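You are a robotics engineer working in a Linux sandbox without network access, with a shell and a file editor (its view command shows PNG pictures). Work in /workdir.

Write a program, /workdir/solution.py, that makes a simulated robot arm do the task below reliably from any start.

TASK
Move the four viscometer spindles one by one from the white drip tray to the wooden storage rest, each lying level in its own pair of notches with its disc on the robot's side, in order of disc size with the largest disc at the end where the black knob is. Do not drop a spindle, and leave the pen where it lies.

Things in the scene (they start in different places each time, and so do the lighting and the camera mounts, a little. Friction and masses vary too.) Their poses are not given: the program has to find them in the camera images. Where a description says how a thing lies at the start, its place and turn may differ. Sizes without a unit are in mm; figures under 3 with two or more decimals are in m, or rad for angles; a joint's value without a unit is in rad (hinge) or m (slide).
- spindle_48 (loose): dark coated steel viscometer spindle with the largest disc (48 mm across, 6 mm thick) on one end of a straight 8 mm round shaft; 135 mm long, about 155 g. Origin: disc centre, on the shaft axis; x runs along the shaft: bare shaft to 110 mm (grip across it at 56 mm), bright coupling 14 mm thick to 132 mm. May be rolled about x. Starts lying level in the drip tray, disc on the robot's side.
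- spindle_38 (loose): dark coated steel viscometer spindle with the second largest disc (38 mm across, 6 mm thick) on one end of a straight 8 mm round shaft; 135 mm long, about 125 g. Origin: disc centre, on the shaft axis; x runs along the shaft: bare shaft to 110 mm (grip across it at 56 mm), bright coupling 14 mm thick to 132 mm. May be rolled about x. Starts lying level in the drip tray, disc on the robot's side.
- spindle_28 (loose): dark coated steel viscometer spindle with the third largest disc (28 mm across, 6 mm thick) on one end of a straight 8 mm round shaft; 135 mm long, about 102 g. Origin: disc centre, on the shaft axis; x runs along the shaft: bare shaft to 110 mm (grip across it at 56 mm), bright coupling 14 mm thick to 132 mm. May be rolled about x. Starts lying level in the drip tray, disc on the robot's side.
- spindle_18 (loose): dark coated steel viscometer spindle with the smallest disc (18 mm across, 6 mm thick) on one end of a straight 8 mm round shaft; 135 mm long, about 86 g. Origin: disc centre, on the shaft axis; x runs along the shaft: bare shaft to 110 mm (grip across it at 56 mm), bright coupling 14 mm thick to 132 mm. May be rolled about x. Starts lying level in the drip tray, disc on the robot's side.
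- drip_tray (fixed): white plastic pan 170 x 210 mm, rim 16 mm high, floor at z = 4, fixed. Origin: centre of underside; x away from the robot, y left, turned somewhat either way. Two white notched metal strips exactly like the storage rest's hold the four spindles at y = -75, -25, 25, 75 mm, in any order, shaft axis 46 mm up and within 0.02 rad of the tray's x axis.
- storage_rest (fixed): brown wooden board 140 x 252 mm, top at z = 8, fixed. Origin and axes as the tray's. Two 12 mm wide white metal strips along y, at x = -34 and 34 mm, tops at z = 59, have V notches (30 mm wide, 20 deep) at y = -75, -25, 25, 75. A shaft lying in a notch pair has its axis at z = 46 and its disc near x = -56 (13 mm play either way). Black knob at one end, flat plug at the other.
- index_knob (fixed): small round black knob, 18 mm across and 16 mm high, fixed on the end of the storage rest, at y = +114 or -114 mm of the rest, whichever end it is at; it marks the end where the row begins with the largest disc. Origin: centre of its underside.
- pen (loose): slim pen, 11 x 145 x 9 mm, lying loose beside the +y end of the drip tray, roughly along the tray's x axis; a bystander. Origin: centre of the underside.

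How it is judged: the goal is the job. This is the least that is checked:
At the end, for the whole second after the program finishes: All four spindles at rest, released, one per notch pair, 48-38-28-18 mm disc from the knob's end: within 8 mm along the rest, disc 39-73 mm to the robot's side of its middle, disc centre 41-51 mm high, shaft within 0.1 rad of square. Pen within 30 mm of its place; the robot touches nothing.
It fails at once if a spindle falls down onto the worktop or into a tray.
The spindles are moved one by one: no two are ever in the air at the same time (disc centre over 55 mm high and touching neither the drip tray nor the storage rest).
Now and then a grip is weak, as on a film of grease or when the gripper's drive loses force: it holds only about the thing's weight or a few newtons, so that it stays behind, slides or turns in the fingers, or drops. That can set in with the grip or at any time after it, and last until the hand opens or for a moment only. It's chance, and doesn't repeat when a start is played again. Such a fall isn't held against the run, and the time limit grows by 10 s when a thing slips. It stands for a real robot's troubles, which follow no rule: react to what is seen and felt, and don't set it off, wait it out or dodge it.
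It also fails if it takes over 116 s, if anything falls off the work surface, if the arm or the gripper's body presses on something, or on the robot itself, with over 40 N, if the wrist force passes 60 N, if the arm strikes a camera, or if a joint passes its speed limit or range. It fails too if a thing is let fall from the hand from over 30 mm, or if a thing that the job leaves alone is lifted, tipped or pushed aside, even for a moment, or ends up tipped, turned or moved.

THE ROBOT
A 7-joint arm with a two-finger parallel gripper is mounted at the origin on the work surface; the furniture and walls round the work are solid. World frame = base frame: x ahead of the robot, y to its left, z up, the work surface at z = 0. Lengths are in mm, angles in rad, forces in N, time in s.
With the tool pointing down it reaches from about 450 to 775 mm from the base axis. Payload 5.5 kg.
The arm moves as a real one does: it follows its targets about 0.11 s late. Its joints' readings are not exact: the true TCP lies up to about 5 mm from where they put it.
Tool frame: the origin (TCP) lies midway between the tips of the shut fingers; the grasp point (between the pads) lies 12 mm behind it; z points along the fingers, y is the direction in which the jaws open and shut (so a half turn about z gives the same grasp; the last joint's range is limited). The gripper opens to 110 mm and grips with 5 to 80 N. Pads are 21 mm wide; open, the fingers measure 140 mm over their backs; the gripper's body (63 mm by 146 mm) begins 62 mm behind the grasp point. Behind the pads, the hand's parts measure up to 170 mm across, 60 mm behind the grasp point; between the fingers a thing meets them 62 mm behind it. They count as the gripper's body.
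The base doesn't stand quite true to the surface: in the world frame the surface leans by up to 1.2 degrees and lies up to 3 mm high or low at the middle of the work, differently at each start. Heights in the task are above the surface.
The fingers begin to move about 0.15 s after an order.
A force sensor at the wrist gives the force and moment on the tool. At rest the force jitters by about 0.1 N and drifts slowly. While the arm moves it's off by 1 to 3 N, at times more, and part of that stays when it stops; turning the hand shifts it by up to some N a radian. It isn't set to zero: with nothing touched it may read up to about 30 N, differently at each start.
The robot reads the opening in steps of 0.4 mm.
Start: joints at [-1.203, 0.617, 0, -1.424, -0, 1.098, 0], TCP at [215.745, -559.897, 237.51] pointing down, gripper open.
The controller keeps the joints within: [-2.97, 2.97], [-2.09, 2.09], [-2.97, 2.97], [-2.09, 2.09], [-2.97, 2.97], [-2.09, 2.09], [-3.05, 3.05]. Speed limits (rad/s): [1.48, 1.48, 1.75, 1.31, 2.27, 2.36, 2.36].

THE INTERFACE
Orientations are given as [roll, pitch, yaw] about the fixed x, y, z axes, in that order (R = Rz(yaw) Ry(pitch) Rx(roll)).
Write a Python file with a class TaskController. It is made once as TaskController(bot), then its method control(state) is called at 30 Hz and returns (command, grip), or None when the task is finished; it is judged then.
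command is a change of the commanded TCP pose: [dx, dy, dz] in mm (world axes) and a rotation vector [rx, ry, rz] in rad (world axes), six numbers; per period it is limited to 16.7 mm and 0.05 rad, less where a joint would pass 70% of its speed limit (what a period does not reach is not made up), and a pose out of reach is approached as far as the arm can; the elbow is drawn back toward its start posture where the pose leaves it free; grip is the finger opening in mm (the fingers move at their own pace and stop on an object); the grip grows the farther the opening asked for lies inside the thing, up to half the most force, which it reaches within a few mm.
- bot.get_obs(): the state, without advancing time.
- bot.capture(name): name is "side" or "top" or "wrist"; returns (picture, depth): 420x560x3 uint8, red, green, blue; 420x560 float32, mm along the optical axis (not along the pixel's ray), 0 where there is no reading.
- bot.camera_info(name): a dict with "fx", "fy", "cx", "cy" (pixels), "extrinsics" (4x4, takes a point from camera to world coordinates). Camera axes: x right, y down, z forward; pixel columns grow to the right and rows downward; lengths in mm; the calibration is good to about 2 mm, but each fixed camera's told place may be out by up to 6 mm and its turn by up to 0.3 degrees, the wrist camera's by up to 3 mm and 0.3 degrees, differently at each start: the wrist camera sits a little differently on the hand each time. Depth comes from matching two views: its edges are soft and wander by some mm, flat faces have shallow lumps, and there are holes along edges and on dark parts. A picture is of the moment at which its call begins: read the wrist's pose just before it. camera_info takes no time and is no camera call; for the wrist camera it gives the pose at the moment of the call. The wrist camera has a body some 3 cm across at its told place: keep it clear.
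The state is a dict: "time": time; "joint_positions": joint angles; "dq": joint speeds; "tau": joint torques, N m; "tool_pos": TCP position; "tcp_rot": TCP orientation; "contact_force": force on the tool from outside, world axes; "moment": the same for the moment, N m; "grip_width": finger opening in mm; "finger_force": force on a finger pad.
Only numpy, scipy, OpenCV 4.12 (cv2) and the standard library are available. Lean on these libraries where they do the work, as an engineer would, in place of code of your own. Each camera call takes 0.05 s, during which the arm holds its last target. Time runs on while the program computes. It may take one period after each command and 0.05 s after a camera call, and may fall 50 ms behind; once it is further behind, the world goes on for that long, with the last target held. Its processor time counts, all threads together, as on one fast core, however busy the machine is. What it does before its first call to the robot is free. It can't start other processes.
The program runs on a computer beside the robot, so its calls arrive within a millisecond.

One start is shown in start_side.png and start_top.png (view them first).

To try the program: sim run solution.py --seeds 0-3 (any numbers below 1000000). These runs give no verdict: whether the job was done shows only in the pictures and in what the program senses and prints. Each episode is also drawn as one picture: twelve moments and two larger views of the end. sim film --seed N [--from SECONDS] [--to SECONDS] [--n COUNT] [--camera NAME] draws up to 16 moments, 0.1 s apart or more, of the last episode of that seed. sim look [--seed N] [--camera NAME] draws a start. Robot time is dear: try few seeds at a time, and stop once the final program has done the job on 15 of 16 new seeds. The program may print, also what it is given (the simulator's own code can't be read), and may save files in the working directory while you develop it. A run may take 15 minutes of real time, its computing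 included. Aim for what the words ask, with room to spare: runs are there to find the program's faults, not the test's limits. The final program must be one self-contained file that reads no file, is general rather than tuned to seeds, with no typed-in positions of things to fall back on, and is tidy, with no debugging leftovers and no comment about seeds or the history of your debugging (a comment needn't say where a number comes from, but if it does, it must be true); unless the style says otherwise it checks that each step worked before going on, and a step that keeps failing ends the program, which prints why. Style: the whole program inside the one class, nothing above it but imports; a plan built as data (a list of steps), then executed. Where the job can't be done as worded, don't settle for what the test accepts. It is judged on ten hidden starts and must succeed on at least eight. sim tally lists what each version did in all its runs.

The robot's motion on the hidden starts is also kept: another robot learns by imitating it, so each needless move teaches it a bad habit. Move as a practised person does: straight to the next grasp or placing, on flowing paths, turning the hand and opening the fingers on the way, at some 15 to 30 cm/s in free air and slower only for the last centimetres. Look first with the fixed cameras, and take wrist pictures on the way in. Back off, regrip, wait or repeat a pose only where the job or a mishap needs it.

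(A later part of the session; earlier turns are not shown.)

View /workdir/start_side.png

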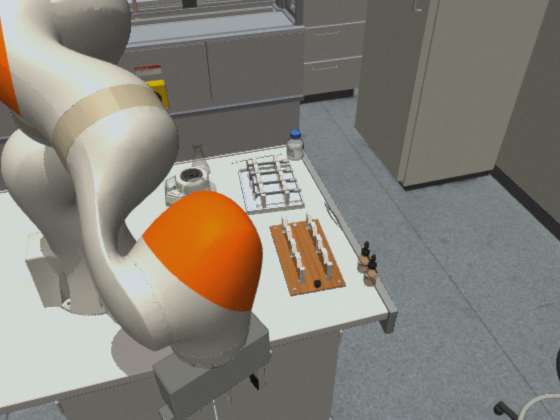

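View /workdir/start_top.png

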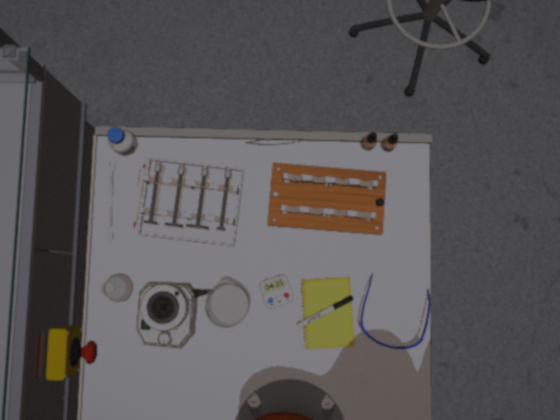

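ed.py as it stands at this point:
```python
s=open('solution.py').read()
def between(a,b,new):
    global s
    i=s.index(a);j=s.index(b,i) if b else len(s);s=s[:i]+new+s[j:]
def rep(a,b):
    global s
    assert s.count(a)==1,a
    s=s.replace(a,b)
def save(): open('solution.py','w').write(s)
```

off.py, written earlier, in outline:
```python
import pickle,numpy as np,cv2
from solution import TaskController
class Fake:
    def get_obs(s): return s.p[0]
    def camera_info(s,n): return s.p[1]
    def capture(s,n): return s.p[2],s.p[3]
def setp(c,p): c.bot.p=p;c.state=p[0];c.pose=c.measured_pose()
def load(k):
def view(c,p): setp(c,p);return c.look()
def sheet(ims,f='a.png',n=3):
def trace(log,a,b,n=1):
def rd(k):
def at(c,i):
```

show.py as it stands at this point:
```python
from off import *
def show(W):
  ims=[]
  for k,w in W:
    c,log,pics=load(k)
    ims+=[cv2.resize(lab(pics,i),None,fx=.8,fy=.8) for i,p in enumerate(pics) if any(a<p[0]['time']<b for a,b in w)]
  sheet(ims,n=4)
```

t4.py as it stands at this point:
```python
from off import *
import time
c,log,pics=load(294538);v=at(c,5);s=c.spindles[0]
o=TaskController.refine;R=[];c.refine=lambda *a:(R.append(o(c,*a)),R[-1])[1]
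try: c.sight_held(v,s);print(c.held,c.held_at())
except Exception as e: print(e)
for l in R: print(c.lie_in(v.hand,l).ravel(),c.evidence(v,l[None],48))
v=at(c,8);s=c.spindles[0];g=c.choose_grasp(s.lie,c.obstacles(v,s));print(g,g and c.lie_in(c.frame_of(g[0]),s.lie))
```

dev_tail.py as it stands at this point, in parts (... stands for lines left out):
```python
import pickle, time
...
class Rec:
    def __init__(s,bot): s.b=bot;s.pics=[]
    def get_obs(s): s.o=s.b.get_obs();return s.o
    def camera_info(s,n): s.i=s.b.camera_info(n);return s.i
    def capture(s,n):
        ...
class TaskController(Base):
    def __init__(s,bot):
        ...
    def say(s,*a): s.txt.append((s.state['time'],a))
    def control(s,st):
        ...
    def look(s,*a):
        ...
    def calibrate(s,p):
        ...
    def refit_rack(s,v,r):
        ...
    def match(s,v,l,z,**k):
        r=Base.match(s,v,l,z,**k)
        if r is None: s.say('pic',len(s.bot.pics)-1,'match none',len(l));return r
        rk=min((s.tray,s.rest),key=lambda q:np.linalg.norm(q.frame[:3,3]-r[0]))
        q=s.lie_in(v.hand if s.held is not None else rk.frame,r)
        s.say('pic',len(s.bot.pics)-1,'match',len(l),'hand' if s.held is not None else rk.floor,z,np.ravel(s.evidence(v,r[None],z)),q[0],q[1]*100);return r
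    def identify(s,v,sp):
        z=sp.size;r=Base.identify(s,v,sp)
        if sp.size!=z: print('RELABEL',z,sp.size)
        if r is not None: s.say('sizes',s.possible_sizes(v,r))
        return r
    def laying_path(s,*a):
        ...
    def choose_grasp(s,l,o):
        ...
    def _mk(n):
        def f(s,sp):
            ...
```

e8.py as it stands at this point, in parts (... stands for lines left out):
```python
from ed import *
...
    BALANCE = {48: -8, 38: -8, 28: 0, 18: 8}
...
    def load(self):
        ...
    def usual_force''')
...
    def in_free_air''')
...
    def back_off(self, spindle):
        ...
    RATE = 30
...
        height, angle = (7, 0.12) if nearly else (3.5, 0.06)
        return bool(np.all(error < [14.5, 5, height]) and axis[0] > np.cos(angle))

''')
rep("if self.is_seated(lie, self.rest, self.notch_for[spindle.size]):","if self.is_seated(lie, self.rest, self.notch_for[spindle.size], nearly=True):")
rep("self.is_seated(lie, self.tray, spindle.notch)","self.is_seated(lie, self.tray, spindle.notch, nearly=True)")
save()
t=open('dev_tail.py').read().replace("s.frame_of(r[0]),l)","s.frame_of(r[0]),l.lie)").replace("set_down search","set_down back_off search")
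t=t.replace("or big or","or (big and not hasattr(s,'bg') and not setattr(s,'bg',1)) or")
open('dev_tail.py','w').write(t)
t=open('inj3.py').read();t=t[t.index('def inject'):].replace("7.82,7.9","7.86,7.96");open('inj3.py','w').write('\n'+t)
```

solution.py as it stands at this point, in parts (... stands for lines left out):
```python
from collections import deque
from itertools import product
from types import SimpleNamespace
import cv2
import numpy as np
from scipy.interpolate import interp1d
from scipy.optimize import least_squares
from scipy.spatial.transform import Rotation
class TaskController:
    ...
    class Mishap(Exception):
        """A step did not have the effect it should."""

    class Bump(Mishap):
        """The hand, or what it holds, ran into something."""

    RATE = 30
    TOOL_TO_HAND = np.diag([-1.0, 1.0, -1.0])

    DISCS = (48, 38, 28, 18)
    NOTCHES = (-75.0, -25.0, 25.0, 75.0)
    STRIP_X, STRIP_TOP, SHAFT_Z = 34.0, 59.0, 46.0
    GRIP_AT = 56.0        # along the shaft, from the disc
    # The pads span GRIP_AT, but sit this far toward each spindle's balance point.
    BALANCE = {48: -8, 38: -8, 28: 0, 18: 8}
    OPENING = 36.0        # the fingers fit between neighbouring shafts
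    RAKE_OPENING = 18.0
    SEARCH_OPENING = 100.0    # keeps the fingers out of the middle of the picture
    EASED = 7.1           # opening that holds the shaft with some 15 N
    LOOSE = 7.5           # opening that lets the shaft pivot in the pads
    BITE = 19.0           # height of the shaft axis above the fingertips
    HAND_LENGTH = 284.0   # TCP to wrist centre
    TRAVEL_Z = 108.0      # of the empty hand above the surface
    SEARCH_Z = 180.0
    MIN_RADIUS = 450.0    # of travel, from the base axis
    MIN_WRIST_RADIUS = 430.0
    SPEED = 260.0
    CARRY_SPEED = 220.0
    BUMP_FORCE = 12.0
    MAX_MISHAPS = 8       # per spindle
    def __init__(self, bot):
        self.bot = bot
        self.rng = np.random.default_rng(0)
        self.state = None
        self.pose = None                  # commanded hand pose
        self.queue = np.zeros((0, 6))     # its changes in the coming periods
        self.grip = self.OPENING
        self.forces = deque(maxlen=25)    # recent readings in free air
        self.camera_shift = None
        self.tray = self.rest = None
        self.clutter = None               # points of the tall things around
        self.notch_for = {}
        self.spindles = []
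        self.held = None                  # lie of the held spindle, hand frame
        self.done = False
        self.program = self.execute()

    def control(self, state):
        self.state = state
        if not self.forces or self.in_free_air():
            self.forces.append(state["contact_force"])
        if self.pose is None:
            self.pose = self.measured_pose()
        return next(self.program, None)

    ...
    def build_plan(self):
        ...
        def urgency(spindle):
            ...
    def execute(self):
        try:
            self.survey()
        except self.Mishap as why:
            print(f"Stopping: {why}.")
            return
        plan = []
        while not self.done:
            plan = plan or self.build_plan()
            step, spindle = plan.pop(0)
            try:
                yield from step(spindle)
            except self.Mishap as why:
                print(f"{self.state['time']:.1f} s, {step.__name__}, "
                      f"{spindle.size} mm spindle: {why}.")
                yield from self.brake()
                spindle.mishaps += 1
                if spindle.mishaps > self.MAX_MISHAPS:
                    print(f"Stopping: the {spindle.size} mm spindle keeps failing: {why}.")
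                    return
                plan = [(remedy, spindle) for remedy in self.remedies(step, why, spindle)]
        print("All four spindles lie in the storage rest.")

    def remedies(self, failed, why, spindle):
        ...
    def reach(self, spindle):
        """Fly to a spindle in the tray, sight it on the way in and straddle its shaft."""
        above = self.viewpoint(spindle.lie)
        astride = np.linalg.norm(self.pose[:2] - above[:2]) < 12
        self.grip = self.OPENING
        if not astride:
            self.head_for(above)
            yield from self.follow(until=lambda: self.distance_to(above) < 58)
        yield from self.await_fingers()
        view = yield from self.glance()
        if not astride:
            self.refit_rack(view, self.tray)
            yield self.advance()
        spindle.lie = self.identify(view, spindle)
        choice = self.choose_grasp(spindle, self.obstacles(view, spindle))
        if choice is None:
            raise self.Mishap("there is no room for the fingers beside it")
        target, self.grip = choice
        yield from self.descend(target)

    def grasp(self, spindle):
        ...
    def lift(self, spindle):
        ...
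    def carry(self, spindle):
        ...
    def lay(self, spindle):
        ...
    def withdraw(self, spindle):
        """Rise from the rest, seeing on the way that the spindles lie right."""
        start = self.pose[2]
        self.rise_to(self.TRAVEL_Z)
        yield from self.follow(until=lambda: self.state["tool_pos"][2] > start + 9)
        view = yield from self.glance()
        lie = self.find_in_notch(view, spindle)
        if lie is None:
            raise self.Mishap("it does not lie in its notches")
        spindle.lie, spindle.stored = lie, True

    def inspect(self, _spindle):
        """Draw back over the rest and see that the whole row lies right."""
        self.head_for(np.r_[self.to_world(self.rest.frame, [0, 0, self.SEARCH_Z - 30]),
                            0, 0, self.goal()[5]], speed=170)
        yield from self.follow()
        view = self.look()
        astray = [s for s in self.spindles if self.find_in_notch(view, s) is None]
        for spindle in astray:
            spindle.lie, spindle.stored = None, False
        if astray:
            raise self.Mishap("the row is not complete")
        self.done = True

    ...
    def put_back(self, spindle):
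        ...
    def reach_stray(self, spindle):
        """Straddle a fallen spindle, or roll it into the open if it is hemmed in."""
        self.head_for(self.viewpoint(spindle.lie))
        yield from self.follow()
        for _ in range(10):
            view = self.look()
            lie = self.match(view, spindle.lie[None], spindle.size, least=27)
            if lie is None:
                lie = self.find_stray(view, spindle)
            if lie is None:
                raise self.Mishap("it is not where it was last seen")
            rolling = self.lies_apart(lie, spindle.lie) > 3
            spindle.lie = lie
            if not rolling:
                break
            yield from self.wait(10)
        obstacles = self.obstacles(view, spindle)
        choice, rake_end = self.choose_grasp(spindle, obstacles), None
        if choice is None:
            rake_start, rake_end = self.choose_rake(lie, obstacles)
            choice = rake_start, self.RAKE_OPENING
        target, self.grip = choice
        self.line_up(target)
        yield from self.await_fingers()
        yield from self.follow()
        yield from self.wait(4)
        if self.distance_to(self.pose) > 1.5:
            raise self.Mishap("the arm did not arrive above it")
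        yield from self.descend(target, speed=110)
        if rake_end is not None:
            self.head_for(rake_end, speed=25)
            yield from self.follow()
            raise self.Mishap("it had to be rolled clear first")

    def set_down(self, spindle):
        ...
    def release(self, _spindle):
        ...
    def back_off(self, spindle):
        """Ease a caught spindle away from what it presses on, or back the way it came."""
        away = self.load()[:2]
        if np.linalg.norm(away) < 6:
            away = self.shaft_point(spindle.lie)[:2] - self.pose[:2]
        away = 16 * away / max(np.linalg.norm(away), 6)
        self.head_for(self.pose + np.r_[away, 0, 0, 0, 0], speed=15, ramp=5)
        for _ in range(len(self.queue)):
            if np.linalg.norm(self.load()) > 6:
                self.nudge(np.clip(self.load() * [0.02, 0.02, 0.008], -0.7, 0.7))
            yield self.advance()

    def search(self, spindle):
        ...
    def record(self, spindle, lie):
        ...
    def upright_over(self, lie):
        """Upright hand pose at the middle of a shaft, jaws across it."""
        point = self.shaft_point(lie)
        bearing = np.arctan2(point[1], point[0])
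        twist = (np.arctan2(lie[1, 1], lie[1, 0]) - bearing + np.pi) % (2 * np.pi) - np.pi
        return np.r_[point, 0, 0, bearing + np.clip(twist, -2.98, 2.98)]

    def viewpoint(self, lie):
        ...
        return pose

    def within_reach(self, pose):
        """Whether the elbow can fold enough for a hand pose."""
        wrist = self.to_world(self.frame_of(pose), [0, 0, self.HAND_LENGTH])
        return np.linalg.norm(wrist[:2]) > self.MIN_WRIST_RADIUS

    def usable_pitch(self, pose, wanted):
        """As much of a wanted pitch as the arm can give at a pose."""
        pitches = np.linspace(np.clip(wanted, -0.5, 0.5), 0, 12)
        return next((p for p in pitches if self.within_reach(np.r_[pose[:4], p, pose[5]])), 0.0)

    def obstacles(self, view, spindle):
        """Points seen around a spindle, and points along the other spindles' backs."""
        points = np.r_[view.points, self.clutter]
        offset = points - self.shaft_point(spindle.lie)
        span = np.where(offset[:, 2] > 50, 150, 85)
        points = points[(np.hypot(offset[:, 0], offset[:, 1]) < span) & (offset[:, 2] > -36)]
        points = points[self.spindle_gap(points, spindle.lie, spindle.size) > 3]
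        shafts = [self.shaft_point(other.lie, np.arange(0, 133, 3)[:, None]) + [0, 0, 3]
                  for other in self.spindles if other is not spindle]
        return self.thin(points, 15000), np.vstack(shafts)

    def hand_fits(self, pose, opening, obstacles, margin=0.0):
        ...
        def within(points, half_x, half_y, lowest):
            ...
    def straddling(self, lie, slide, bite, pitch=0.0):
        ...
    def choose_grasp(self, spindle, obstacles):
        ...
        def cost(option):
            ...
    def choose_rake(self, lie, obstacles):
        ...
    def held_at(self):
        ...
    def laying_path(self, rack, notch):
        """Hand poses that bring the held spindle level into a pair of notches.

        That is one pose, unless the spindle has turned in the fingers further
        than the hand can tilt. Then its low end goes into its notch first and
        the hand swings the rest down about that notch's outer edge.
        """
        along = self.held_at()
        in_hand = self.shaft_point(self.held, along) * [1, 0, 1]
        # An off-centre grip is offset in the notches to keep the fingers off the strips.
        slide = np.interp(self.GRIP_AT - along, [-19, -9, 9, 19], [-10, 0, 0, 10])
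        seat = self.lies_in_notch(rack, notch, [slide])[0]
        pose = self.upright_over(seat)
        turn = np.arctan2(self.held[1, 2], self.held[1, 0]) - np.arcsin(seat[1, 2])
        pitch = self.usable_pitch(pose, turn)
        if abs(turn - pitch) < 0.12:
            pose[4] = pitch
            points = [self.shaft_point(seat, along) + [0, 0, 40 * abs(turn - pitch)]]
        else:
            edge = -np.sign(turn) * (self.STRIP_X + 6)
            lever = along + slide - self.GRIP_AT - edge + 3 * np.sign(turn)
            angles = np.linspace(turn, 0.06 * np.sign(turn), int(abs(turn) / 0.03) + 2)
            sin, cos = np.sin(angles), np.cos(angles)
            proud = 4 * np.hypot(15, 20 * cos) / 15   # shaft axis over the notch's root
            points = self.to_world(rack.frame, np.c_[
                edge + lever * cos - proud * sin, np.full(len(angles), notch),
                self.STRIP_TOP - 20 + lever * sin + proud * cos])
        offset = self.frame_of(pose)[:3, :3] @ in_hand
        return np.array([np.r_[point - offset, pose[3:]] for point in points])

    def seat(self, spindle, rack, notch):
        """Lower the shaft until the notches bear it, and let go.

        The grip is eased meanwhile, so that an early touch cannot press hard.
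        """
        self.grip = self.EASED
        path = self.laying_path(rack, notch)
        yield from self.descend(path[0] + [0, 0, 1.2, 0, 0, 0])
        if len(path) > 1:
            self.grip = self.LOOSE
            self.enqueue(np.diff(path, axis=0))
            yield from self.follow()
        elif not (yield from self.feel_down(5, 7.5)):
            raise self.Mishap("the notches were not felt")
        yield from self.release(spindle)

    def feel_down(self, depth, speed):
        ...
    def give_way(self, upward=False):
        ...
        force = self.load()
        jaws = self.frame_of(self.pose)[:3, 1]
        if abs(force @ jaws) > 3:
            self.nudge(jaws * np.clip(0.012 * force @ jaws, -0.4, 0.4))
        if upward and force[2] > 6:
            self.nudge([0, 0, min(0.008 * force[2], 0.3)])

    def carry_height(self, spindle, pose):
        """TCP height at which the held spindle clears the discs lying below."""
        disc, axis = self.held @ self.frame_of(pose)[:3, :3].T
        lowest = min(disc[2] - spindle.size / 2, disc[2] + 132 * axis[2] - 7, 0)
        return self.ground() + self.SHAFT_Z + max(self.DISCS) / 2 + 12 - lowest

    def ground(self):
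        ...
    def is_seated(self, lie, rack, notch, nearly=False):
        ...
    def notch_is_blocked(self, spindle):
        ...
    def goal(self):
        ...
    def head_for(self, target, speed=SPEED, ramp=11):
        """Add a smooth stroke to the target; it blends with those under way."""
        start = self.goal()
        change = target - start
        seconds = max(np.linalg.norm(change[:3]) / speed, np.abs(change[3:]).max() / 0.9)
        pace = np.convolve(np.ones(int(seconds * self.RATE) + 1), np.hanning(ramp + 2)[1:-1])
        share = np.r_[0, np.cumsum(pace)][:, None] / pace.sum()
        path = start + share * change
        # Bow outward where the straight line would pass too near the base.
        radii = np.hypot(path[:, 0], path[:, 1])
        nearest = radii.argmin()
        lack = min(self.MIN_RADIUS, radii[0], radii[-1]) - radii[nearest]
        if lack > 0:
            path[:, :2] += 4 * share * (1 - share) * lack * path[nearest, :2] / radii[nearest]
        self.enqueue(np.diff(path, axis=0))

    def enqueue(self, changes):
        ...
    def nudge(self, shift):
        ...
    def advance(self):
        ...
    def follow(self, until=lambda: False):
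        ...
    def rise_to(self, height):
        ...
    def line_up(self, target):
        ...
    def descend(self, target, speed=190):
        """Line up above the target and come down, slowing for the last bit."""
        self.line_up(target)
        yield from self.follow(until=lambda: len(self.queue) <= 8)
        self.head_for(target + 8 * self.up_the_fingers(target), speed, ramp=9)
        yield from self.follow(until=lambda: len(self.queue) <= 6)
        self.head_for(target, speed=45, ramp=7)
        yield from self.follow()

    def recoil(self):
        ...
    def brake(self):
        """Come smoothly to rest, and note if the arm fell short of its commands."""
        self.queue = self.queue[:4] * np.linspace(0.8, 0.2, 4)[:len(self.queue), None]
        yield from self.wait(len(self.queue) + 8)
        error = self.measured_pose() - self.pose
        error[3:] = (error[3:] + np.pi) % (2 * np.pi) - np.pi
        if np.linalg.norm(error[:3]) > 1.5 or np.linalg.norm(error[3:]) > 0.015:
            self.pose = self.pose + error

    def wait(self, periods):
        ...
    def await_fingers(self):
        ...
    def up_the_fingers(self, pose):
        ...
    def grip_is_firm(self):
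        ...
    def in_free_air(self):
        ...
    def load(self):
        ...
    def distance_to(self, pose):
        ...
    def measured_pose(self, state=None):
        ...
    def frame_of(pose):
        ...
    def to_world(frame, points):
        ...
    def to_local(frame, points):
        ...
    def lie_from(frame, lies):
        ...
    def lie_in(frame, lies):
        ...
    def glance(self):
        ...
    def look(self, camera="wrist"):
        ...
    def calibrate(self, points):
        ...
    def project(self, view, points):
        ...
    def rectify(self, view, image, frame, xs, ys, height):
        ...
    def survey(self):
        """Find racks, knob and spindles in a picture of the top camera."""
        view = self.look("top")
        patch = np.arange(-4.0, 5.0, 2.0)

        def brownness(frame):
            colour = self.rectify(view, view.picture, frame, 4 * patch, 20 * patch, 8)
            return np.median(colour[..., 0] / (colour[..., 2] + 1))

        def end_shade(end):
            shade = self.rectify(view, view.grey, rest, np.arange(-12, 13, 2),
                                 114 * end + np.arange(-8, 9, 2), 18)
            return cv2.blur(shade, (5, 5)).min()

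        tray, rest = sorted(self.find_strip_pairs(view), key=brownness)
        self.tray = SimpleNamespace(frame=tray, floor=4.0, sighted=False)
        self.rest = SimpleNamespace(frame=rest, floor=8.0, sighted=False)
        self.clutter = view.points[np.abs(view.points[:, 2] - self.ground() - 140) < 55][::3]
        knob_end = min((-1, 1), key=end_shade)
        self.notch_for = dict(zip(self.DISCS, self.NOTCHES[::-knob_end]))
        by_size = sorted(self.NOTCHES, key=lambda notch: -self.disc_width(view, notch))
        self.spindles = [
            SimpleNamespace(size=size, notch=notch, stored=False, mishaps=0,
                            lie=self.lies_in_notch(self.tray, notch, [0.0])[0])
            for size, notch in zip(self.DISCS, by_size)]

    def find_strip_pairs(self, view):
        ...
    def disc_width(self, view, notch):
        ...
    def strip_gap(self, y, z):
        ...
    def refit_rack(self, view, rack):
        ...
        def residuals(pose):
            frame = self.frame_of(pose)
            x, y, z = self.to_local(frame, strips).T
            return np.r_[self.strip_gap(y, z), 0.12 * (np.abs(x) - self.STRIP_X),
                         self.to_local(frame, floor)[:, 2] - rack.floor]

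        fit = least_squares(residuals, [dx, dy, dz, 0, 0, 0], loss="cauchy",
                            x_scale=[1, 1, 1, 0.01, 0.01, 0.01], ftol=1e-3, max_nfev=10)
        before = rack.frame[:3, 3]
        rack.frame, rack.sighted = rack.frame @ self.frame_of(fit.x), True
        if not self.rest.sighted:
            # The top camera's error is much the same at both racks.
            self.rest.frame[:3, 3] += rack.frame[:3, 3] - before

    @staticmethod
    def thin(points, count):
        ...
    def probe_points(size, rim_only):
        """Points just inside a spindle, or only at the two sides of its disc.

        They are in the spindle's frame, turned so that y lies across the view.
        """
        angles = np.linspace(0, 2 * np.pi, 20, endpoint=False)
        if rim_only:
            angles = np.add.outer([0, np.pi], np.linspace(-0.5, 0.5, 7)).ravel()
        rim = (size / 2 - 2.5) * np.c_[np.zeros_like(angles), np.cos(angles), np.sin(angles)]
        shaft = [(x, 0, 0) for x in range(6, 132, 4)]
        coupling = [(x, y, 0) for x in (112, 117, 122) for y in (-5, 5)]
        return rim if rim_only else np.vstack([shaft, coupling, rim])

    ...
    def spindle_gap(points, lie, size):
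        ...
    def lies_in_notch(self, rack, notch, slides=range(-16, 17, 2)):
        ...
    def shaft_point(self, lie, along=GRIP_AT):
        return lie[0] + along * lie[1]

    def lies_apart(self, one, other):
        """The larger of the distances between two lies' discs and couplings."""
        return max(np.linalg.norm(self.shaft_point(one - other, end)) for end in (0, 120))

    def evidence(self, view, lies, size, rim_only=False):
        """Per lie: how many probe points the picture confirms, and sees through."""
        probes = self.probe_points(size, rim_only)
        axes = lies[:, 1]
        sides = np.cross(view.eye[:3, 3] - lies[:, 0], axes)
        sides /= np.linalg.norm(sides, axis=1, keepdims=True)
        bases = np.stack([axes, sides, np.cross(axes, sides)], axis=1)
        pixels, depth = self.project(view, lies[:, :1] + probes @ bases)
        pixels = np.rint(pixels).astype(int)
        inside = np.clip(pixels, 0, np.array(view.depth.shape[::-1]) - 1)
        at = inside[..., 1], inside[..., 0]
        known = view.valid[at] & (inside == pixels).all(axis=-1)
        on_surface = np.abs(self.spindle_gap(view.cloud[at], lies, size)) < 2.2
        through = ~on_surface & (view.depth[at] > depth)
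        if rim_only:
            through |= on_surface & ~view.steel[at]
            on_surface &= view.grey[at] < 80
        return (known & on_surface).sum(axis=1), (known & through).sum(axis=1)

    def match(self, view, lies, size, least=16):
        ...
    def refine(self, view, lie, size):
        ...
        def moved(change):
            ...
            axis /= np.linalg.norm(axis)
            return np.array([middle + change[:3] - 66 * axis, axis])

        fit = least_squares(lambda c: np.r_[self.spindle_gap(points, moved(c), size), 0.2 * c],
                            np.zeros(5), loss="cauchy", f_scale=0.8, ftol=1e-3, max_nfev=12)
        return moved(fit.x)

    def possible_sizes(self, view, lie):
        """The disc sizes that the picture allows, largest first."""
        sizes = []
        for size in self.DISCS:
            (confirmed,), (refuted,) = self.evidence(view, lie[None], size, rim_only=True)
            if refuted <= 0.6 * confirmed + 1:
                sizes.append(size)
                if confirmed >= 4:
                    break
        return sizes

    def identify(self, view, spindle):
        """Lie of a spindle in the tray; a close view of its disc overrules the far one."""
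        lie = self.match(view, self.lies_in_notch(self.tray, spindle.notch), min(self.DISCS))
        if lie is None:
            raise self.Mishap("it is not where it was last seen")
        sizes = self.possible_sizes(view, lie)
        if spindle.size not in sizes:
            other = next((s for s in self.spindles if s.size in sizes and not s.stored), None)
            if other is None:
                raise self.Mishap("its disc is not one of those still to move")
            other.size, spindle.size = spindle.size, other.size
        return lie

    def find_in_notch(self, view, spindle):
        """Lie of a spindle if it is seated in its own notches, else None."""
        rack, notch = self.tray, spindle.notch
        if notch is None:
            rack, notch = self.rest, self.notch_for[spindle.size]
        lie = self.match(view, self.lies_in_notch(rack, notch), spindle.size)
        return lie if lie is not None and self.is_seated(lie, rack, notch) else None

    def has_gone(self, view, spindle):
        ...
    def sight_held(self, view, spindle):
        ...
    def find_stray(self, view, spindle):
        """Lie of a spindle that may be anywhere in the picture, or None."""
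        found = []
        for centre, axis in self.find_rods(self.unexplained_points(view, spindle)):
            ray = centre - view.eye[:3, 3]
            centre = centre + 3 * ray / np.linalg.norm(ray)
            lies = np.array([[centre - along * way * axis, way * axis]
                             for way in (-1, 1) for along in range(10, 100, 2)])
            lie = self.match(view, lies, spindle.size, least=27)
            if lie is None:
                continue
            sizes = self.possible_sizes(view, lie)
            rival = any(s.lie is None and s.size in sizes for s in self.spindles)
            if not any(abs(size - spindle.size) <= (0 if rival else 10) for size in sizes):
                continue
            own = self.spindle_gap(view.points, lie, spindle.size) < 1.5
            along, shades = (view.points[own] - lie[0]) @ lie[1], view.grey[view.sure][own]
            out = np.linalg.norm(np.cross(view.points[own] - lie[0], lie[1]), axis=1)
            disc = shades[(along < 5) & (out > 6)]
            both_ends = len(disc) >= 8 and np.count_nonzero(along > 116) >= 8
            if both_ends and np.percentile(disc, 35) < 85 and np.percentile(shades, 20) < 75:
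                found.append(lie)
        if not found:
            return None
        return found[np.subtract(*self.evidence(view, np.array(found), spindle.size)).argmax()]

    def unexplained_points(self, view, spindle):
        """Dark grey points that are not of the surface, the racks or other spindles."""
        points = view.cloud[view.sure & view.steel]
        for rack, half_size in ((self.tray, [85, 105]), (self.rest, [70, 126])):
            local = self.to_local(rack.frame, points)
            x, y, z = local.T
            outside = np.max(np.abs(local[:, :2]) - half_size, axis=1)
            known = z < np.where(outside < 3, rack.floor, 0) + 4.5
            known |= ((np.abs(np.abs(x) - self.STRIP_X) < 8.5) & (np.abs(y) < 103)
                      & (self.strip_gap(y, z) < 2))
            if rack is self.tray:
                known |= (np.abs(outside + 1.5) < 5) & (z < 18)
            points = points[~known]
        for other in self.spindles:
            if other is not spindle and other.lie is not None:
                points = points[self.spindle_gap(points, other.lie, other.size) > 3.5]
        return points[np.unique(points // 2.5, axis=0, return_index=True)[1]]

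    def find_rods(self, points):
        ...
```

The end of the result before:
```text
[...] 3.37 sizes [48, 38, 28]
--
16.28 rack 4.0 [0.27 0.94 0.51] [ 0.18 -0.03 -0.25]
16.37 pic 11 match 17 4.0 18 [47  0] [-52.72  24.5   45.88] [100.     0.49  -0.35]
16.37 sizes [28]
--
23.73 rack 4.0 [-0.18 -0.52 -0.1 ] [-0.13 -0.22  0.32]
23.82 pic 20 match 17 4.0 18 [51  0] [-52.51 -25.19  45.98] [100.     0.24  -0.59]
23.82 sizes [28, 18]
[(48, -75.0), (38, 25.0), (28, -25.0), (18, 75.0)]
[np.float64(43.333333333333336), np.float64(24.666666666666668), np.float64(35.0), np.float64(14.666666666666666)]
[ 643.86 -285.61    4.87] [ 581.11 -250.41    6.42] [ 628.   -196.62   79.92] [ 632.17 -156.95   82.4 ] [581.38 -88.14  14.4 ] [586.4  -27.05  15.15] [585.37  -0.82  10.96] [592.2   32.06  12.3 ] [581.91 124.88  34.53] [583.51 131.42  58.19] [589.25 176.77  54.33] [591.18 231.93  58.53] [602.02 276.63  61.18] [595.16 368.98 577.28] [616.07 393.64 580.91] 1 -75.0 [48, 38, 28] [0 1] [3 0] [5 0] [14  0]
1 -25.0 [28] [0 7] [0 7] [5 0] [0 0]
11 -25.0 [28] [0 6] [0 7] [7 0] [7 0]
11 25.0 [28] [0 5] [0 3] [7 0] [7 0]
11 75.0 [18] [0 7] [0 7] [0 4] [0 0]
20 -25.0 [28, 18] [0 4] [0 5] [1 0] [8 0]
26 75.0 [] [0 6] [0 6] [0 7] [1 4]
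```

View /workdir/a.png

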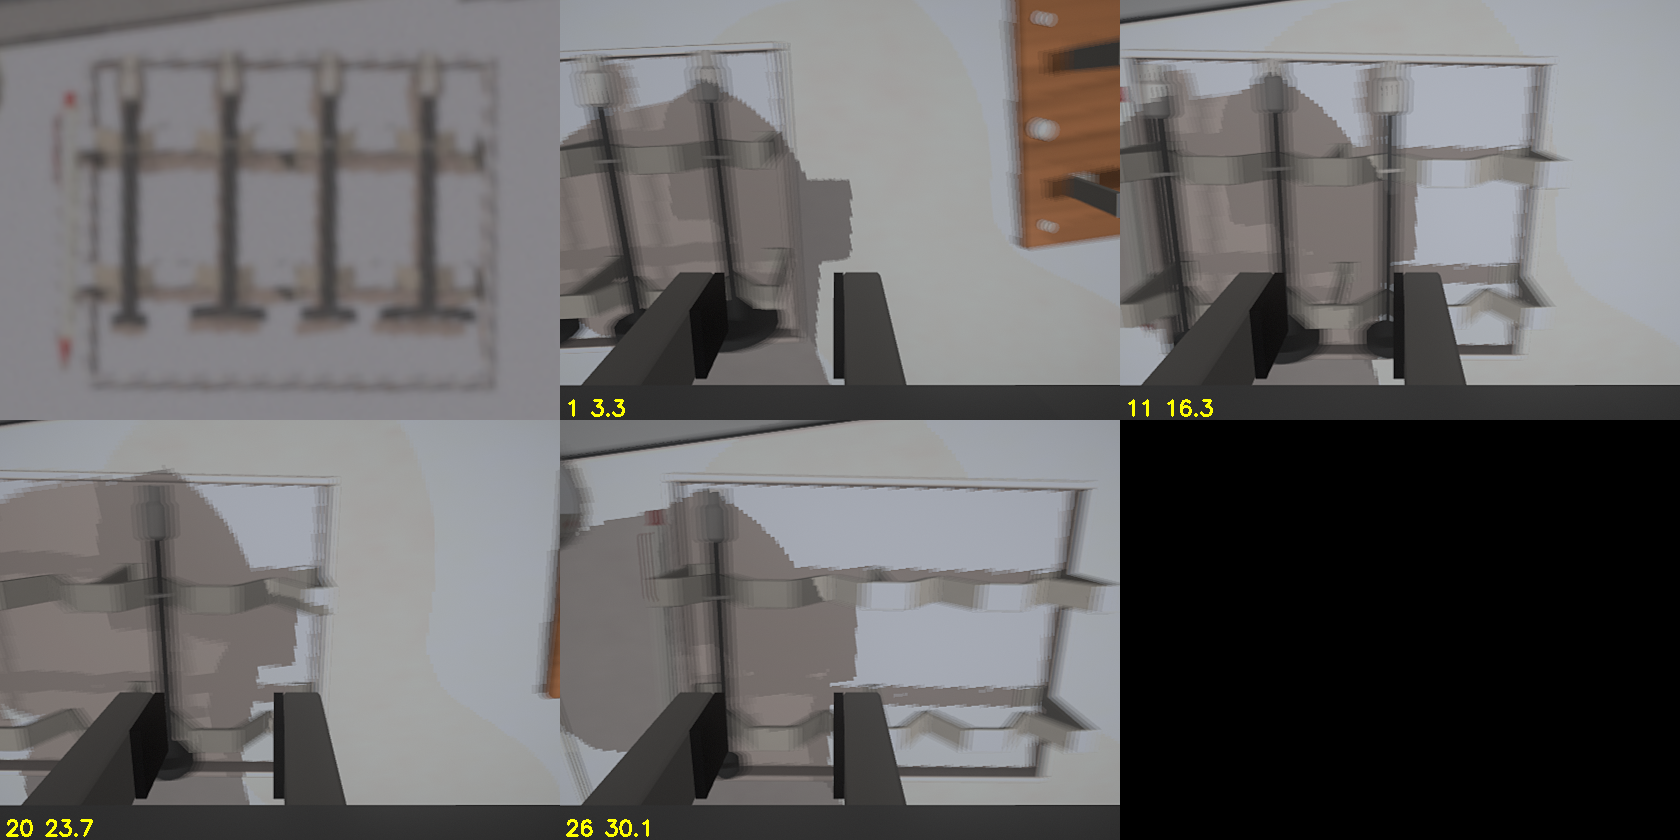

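```bash
cd /workdir; cat > e9.py <<'E'
from ed import *
rep("def evidence(self, view, lies, size, rim_only=False)","def evidence(self, view, lies, size, rim_only=False, by_colour=False)")
rep("        if rim_only:\n            through","        if by_colour:\n            through")
between("    def possible_sizes","            if refuted <= 0.6",'''    def possible_sizes(self, view, lie, by_colour=False):
        """The disc sizes that the picture allows, largest first.

        Colour tells a disc from what it lies on, but blurs while the hand moves.
        """
        sizes = []
        for size in self.DISCS:
            (confirmed,), (refuted,) = self.evidence(view, lie[None], size, True, by_colour)
''')
rep("            sizes = self.possible_sizes(view, lie)\n            rival","            sizes = self.possible_sizes(view, lie, by_colour=True)\n            rival")
rep("a close view of its disc overrules the far one.","a close view of its disc settles a doubtful size.")
rep("        if spindle.size not in sizes:\n","        if self.sizes_in_doubt and sizes and spindle.size not in sizes:\n")
rep("        by_size = sorted(self.NOTCHES, key=lambda notch: -self.disc_width(view, notch))\n","""        widths = {notch: self.disc_width(view, notch) for notch in self.NOTCHES}
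        by_size = sorted(widths, key=widths.get, reverse=True)
        self.sizes_in_doubt = np.ptp(np.subtract([widths[n] for n in by_size], self.DISCS)) > 5
""")
rep("        self.spindles = []\n","        self.spindles = []\n        self.sizes_in_doubt = True\n")
rep('''        astray = [s for s in self.spindles if self.find_in_notch(view, s) is None]
        for spindle in astray:
            spindle.lie, spindle.stored = None, False
        if astray:
''','''        for spindle in self.spindles:
            lie = self.find_in_notch(view, spindle)
            if lie is None or spindle.size not in self.possible_sizes(view, lie):
                spindle.lie, spindle.stored = None, False
        if not all(spindle.stored for spindle in self.spindles):
''')
rep("self.ground() - 140) < 55][::3]","self.ground() - 136) < 60]")
rep("            self.rest.frame[:3, 3] += rack.frame[:3, 3] - before\n","            self.rest.frame[:3, 3] += rack.frame[:3, 3] - before\n            self.clutter += rack.frame[:3, 3] - before\n")
between("    def usable_pitch","    def obstacles",'''    def usable_pitch(self, pose, wanted):
        """As much of a wanted pitch as the arm's reach and the tall things around allow."""
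        for pitch in np.linspace(np.clip(wanted, -0.5, 0.5), 0, 12):
            tilted = np.r_[pose[:4], pitch, pose[5]]
            x, y, z = self.to_local(self.frame_of(tilted), self.clutter).T
            crowded = np.count_nonzero((x > -50) & (x < 115) & (np.abs(y) < 90) & (z > 70)) > 3
            if self.within_reach(tilted) and not crowded:
                return pitch
        return 0.0

''')
between("        pitch = self.usable_pitch(pose, turn)","            proud =",'''        pose[4] = self.usable_pitch(pose, turn)
        slope = turn - pose[4]
        if abs(slope) < 0.12:
            points = [self.shaft_point(seat, along) + [0, 0, 40 * abs(slope)]]
        else:
            edge = -np.sign(slope) * (self.STRIP_X + 6)
            angles = np.linspace(slope, 0.06 * np.sign(slope), int(abs(slope) / 0.02) + 2)
            sin, cos = np.sin(angles), np.cos(angles)
            # A long lever at steep angles keeps the fingers off the strip.
            longest = min(along - 6, 46) if slope > 0 else max(along - 107, -46)
            lever = np.interp(np.abs(angles), [0.1, 0.45],
                              [along + slide - self.GRIP_AT - edge, longest])
''')
rep('''            self.enqueue(np.diff(path, axis=0))
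            yield from self.follow()
''','''            yield from self.wait(4)
            self.enqueue(np.diff(path, axis=0))
            for _ in range(len(path) + 2):
                self.comply(12)
                yield self.advance()
''')
rep("[0, 0, 1.2, 0, 0, 0]","[0, 0, 1.2 if len(path) == 1 else 3, 0, 0, 0]")
rep('''            if np.linalg.norm(self.load()) > 6:
                self.nudge(np.clip(self.load() * [0.02, 0.02, 0.008], -0.7, 0.7))
''','''            self.comply(6)
''')
rep('''    def carry_height''','''    def comply(self, allowed):
        """Yield to a force from any side once it passes the allowed one."""
        if np.linalg.norm(self.load()) > allowed:
            self.nudge(np.clip(self.load() * [0.02, 0.02, 0.01], -0.7, 0.7))

    def carry_height''')
save()
E
python3 e9.py; cat > t6.py <<'E'
from off import *
import glob,re
T=[(lambda o:(o['st'],)+o['top'])(pickle.load(open(f,'rb'))) for f in glob.glob('d/p_*')]+[pickle.load(open(f,'rb'))[0] for f in glob.glob('d/r_*.p0')]
for p in T:
    c=TaskController(Fake());setp(c,p);c.survey();v=c.look('top');print(np.array([c.disc_width(v,s.notch) for s in c.spindles]),c.sizes_in_doubt,c.tray.frame[:2,3],c.rest.frame[:2,3],[int(cv2.blur(c.rectify(v,v.grey,c.rest.frame,np.arange(-12,13,2),114*e+np.arange(-8,9,2),18),(5,5)).min()) for e in (-1,1)])
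E
python3 t6.py; awk '$1>6.5&&$1<46' d/r_291379.txt | grep -v "none 90"| cut -c1-110; python3 -c "
from show import *
show([(291379,[(6.5,11),(17,25),(63,68)])])"
```

View /workdir/a.png

```text
[48.67 38.   28.33 14.33] False [497.98 191.98] [ 516.   -111.99] [28, 102]
[43.67 33.33 24.67 14.67] False [477.94 198.  ] [ 455.95 -138.  ] [31, 124]
[49.67 34.   26.   15.  ] True [ 483.91 -152.  ] [483.9 166. ] [102, 38]
[51.   38.67 31.67 15.33] True [470.   215.99] [480.   -77.99] [99, 31]
[46.   34.   24.33 13.67] False [ 458.   -153.98] [500.   191.98] [117, 34]
[36.33 34.33 23.   12.67] True [ 485.95 -130.  ] [495.96 220.  ] [27, 96]
[42.67 32.   22.33 13.33] False [ 483.96 -159.99] [493.99 157.99] [102, 34]
[56.33 43.33 26.67 17.67] True [ 483.98 -136.  ] [525.99 184.  ] [99, 46]
[43.33 35.   24.67 14.67] False [523.98 213.96] [ 518.01 -141.98] [51, 108]
6.98 pic 6 match none 1
6.98 pic 6 match none 4554
7.43 pic 7 match none 1
7.43 pic 7 match none 4554
7.43 == set_down 48
11.58 == search 48
12.65 pic 8 match 17 4.0 38 [46  0] [-53.24  74.68  46.07] [100.     0.44   0.3 ]
12.65 pic 8 match none 17
12.65 pic 8 match 17 4.0 18 [36  0] [-56.34  24.52  46.3 ] [100.     0.4   -0.17]
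12.65 pic 8 match 90 4.0 28 [48  0] [-19.38 144.62   6.18] [-6.37  8.78 99.41]
13.19 pic 9 match 90 4.0 48 [57  0] [-19.01 142.46   3.37] [ -0.15  -0.04 100.  ]
13.19 pic 9 match 90 4.0 48 [52  4] [ 38.2  124.82   3.17] [-99.34  11.42   0.29]
13.19 pic 9 match 90 4.0 28 [57  0] [-58.26 -25.45  45.58] [100.     0.35   0.1 ]
13.19 pic 9 match 90 4.0 28 [58  0] [-19.03 142.93   3.66] [ -0.16  -0.53 100.  ]
14.28 pic 10 match 90 4.0 48 [38  0] [-18.64 141.92   3.49] [ -0.32  -0.13 100.  ]
15.19 pic 11 match 90 4.0 48 [47  4] [ 52.13 110.98   3.59] [-87.61  48.21   0.35]
15.19 pic 11 match 90 4.0 48 [37  0] [-19.07 142.26   3.57] [-1.13  0.22 99.99]
15.19 pic 11 match 90 4.0 48 [30  2] [140.44   5.92   1.82] [  8.82 -12.03  98.88]
16.23 pic 12 match 90 4.0 48 [36  4] [-144.35   62.63    4.  ] [ 7.24 99.74  0.45]
17.12 pic 13 match 90 4.0 48 [51  4] [-19.95 141.74   9.68] [ -0.52   0.53 100.  ]
17.12 pic 13 match 90 4.0 48 [49  5] [ 20.43 109.7    4.22] [-63.36  77.36  -0.34]
17.12 == reach_stray 48
20.00 pic 14 match 1 4.0 48 [53  1] [-19.24 141.53   9.06] [ -0.09  -0.5  100.  ]
20.00 grasp [443.91 -27.22  38.7    0.    -0.5    2.4 ] 36.0 [-23.47  -0.   -22.87]
22.25 == grasp 48
23.12 == lift 48
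23.78 pic 15 match none 1
23.78 pic 15 match none 4554
24.23 pic 16 match none 1
24.23 pic 16 match none 4554
24.23 == set_down 48
28.35 == search 48
29.45 pic 17 match 90 4.0 48 [56  0] [-20.57 141.93   3.92] [ -0.35  -0.04 100.  ]
29.45 == reach_stray 48
30.40 pic 18 match 1 4.0 48 [56  0] [-19.99 141.56   3.46] [ -0.09  -0.5  100.  ]
30.40 grasp [443.19 -27.36  33.1    0.    -0.5    2.41] 36.0 [-23.47   0.   -22.87]
32.65 == grasp 48
34.35 == search 48
35.48 pic 19 match 90 4.0 48 [50  2] [-21.48 139.7    9.71] [-0.53  1.41 99.99]
35.48 == reach_stray 48
36.43 pic 20 match 1 4.0 48 [54  1] [-20.54 141.42   9.4 ] [-0.09 -1.11 99.99]
36.43 grasp [440.55 -31.76  39.04   0.    -0.5    2.9 ] 36.0 [-23.33  -0.03 -22.95]
39.05 == grasp 48
39.92 == lift 48
40.58 pic 21 match 1 hand 48 [23  1] [-23.26   1.95 -22.46] [47.84 -1.77 87.8 ]
40.58 == carry 48
40.58 PIVOT 37 [466.25 219.71 137.65   0.     0.     0.06] [487.6  220.77  29.69   0.     0.     0.06]
41.10 pic 22 match 1 hand 48 [25  1] [-22.87   2.03 -22.62] [47.6  -1.98 87.92]
41.62 pic 23 match 1 hand 48 [24  1] [-22.74   1.96 -22.65] [47.49 -1.92 87.98]
42.13 pic 24 match 1 hand 48 [23  1] [-23.29   2.11 -22.48] [47.87 -2.02 87.77]
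42.65 pic 25 match 1 hand 48 [26  1] [-23.12   2.66 -22.42] [47.79 -2.11 87.82]
43.17 pic 26 match 1 hand 48 [18  2] [-23.25   0.22 -22.39] [47.69 -0.49 87.9 ]
43.68 pic 27 match 1 hand 48 [24  2] [-22.71  -0.17 -22.66] [47.34 -0.25 88.08]
43.97 pic 28 match 1 hand 48 [20  1] [-22.91   0.19 -22.29] [47.36 -0.87 88.07]
44.05 rack 8.0 [2.24 2.33 0.79] [ 0.41 -0.02  0.59]
44.05 == lay 48
44.05 PIVOT 37 [467.77 221.71  53.99   0.     0.     0.07] [489.27 222.99  30.81   0.     0.     0.07]
44.85 pic 29 match 1 hand 48 [24  0] [-26.11   0.64 -17.58] [52.24 -0.62 85.27]
44.85 == lay 48
44.85 PIVOT 35 [471.74 221.97  51.7    0.     0.     0.07] [491.57 223.15  29.16   0.     0.     0.07]
45.50 pic 30 match 1 hand 48 [24  1] [-25.04  -1.23 -13.23] [54.73  1.69 83.68]
45.50 == lay 48
45.50 PIVOT 34 [472.03 221.98  49.88   0.     0.     0.07] [490.41 223.07  28.73   0.     0.     0.07]
```

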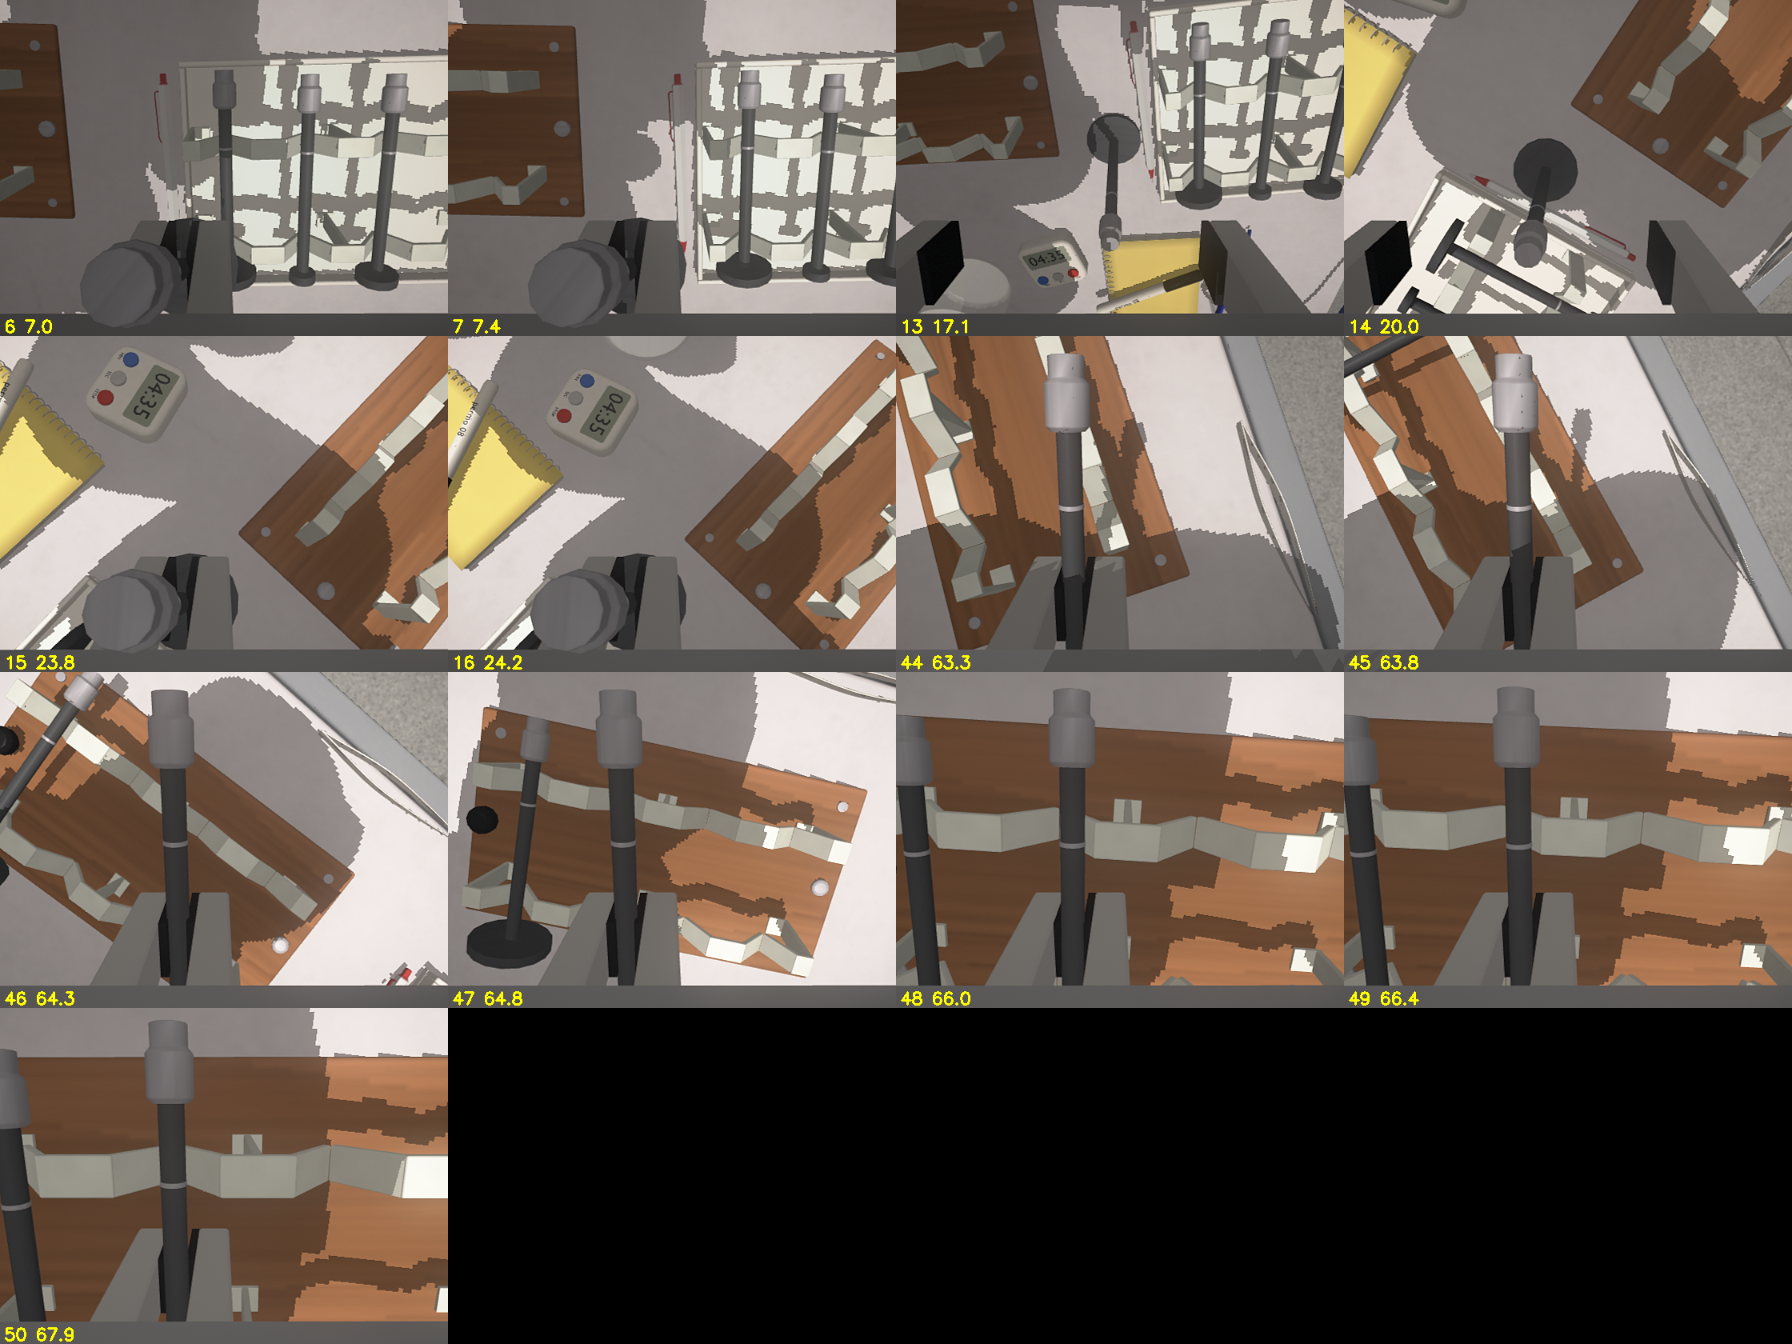

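```bash
cd /workdir; cat > e10.py <<'E'
from ed import *
rep("np.ptp(np.subtract([widths[n] for n in by_size], self.DISCS)) > 5","np.diff(sorted(widths.values())).min() < 5")
between("    def identify","    def find_in_notch",'''    def identify(self, view, spindle):
        """Update the lie of a spindle in the tray; returns the sizes it may have."""
        lie = self.match(view, self.lies_in_notch(self.tray, spindle.notch), min(self.DISCS))
        if lie is None:
            raise self.Mishap("it is not where it was last seen")
        spindle.lie = lie
        to_move = [s.size for s in self.spindles if not s.stored]
        return [size for size in self.possible_sizes(view, lie) if size in to_move]

''')
rep('''        spindle.lie = self.identify(view, spindle)
''','''        sizes = self.identify(view, spindle)
        if not astride and (spindle.size not in sizes or self.sizes_in_doubt and len(sizes) > 1):
            # A still picture from straight above overrules the top camera.
            yield from self.follow()
            view = self.look()
            sizes = self.identify(view, spindle)
            if sizes and spindle.size not in sizes:
                other = next(s for s in self.spindles if s.size == sizes[0])
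                other.size, spindle.size = spindle.size, other.size
''')
rep('''        return np.r_[point, 0, 0, bearing''','''        if lie[1, 2] > 0.95:
            twist = 1.8                   # standing on its disc: lean in from the side
        return np.r_[point, 0, 0, bearing''')
rep('''            if lie is None:
                continue
''','''            if lie is None or self.is_sunken(lie, spindle.size):
                continue
''')
rep('''    def unexplained_points''','''    def is_sunken(self, lie, size):
        """Whether the disc would reach below the work surface."""
        disc, axis = self.lie_in(self.tray.frame, lie)
        return disc[2] < size / 2 * np.hypot(axis[0], axis[1]) - 4

    def unexplained_points''')
rep('''        seconds = max(np.linalg.norm(change[:3]) / speed, np.abs(change[3:]).max() / 0.9)
''','''        travel = np.linalg.norm(change[:3]) + 0.7 * self.HAND_LENGTH * abs(change[4])
        seconds = max(travel / speed, np.abs(change[3:]).max() / 0.9)
''')
rep('''        self.line_up(target)
        yield from self.follow(until=lambda: len(self.queue) <= 8)
''','''        self.line_up(target)
        yield from self.follow(until=lambda: len(self.queue) <= 8)
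        if self.strained:
            yield from self.follow()
            yield from self.brake()
            self.line_up(target)
''')
rep('''        error = self.measured_pose() - self.pose
''','''        self.strained = False
        error = self.measured_pose() - self.pose
''')
rep('''        if self.pose is None:
''','''        self.strained |= bool(np.any(np.abs(state["dq"]) > 0.56 * self.JOINT_SPEEDS))
        if self.pose is None:
''')
rep("        self.grip = self.OPENING\n        self.forces","        self.strained = False             # a fast joint may have cut a command short\n        self.grip = self.OPENING\n        self.forces")
rep("    TOOL_TO_HAND =","    JOINT_SPEEDS = np.array([1.48, 1.48, 1.75, 1.31, 2.27, 2.36, 2.36])\n    TOOL_TO_HAND =")
rep('''        yield from self.wait(4)
        if self.distance_to(self.pose) > 1.5:
            raise self.Mishap("the arm did not arrive above it")
''','''        yield from self.brake()
''')
save()
t=open('dev_tail.py').read().replace("if r is not None: s.say('sizes',s.possible_sizes(v,r))","s.say('sizes',z,r)")
open('dev_tail.py','w').write(t)
E
python3 e10.py; cat > t4.py <<'E'
from off import *
c,log,pics=load(291379)
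for i in (5,6,7,15,16,31):
  v=at(c,i);s=c.spindles[0]
  o=TaskController.refine;R=[];c.refine=lambda *a:(R.append(a[1]),R.append(o(c,*a)),R[-1])[2]
  try: c.sight_held(v,s);print(i,'ok',c.held_at())
  except Exception as e: print(i,e,'min depth',v.depth[v.depth>0].min(),v.depth[175,75])
  for l in R: print('  ',c.lie_in(v.hand,l).ravel(),np.ravel(c.evidence(v,l[None],48)))
E
python3 t4.py
```

```text
5 ok 45.49295379610914
   [-21.66  -0.64 -26.97   0.47   0.     0.88] [29  4]
   [-22.81  -0.51 -26.38   0.48   0.     0.88] [31  0]
6 it cannot be seen in the fingers min depth 50.00207 50.80155
   [-22.81  -0.51 -26.38   0.48   0.     0.88] [32  1]
   [-23.66  -2.75 -25.81   0.49   0.02   0.87] [29  4]
   [-23.66  -2.75 -25.81   0.49   0.02   0.87] [29  4]
   [-23.7   -3.05 -25.77   0.49   0.02   0.87] [28  4]
   [-22.24  -0.   -26.69   0.49  -0.     0.87] [29  2]
   [-23.62  -2.71 -25.83   0.49   0.02   0.87] [28  4]
   [-23.62  -2.71 -25.83   0.49   0.02   0.87] [28  4]
   [-23.7   -3.04 -25.77   0.49   0.02   0.87] [28  4]
7 it cannot be seen in the fingers min depth 50.001926 51.39198
   [-22.81  -0.51 -26.38   0.48   0.     0.88] [29  0]
   [-24.29  -5.96 -25.47   0.49   0.04   0.87] [24  6]
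   [-24.29  -5.96 -25.47   0.49   0.04   0.87] [24  6]
   [-24.29  -6.05 -25.46   0.49   0.04   0.87] [23  6]
   [-31.65   0.   -20.64   0.55   0.     0.84] [32  1]
   [-23.61  -5.02 -25.81   0.49   0.04   0.87] [25  6]
   [-23.61  -5.02 -25.81   0.49   0.04   0.87] [25  6]
   [-24.22  -6.25 -25.48   0.49   0.05   0.87] [23  6]
15 it cannot be seen in the fingers min depth 50.39872 53.629906
   [-23.48   0.   -22.89   0.49  -0.     0.87] [24  1]
   [-22.34  -1.3  -22.55   0.48   0.01   0.88] [23  3]
   [-23.85  -0.   -29.56   0.49   0.     0.87] [32  0]
   [-24.82  -3.93 -27.56   0.5    0.03   0.87] [27  4]
   [-24.82  -3.93 -27.56   0.5    0.03   0.87] [27  4]
   [-24.83  -3.99 -27.55   0.5    0.03   0.87] [27  4]
16 it cannot be seen in the fingers min depth 50.85772 52.90927
   [-23.48  -0.   -22.89   0.49   0.     0.87] [20  1]
   [-22.76  -1.16 -22.65   0.48   0.01   0.88] [22  3]
   [-23.85   0.   -29.56   0.49   0.     0.87] [31  0]
   [-24.89  -3.69 -27.66   0.5    0.03   0.87] [28  5]
   [-24.89  -3.69 -27.66   0.5    0.03   0.87] [28  5]
   [-24.89  -3.76 -27.65   0.5    0.03   0.87] [28  5]
31 it cannot be seen in the fingers min depth 50.000435 103.77995
   [-25.04  -1.23 -13.23   0.55   0.02   0.84] [12  9]
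   [-27.62  -5.82 -10.97   0.61   0.06   0.79] [15  5]
   [-27.62  -5.82 -10.97   0.61   0.06   0.79] [15  5]
   [-27.6   -7.22 -11.11   0.61   0.07   0.79] [18  5]
   [-19.57   0.   -16.83   0.55  -0.     0.84] [28  4]
   [-25.26  -6.4  -10.94   0.61   0.06   0.79] [13  9]
   [-25.26  -6.4  -10.94   0.61   0.06   0.79] [13  9]
   [-26.57  -8.75 -10.35   0.61   0.08   0.79] [15  5]
```

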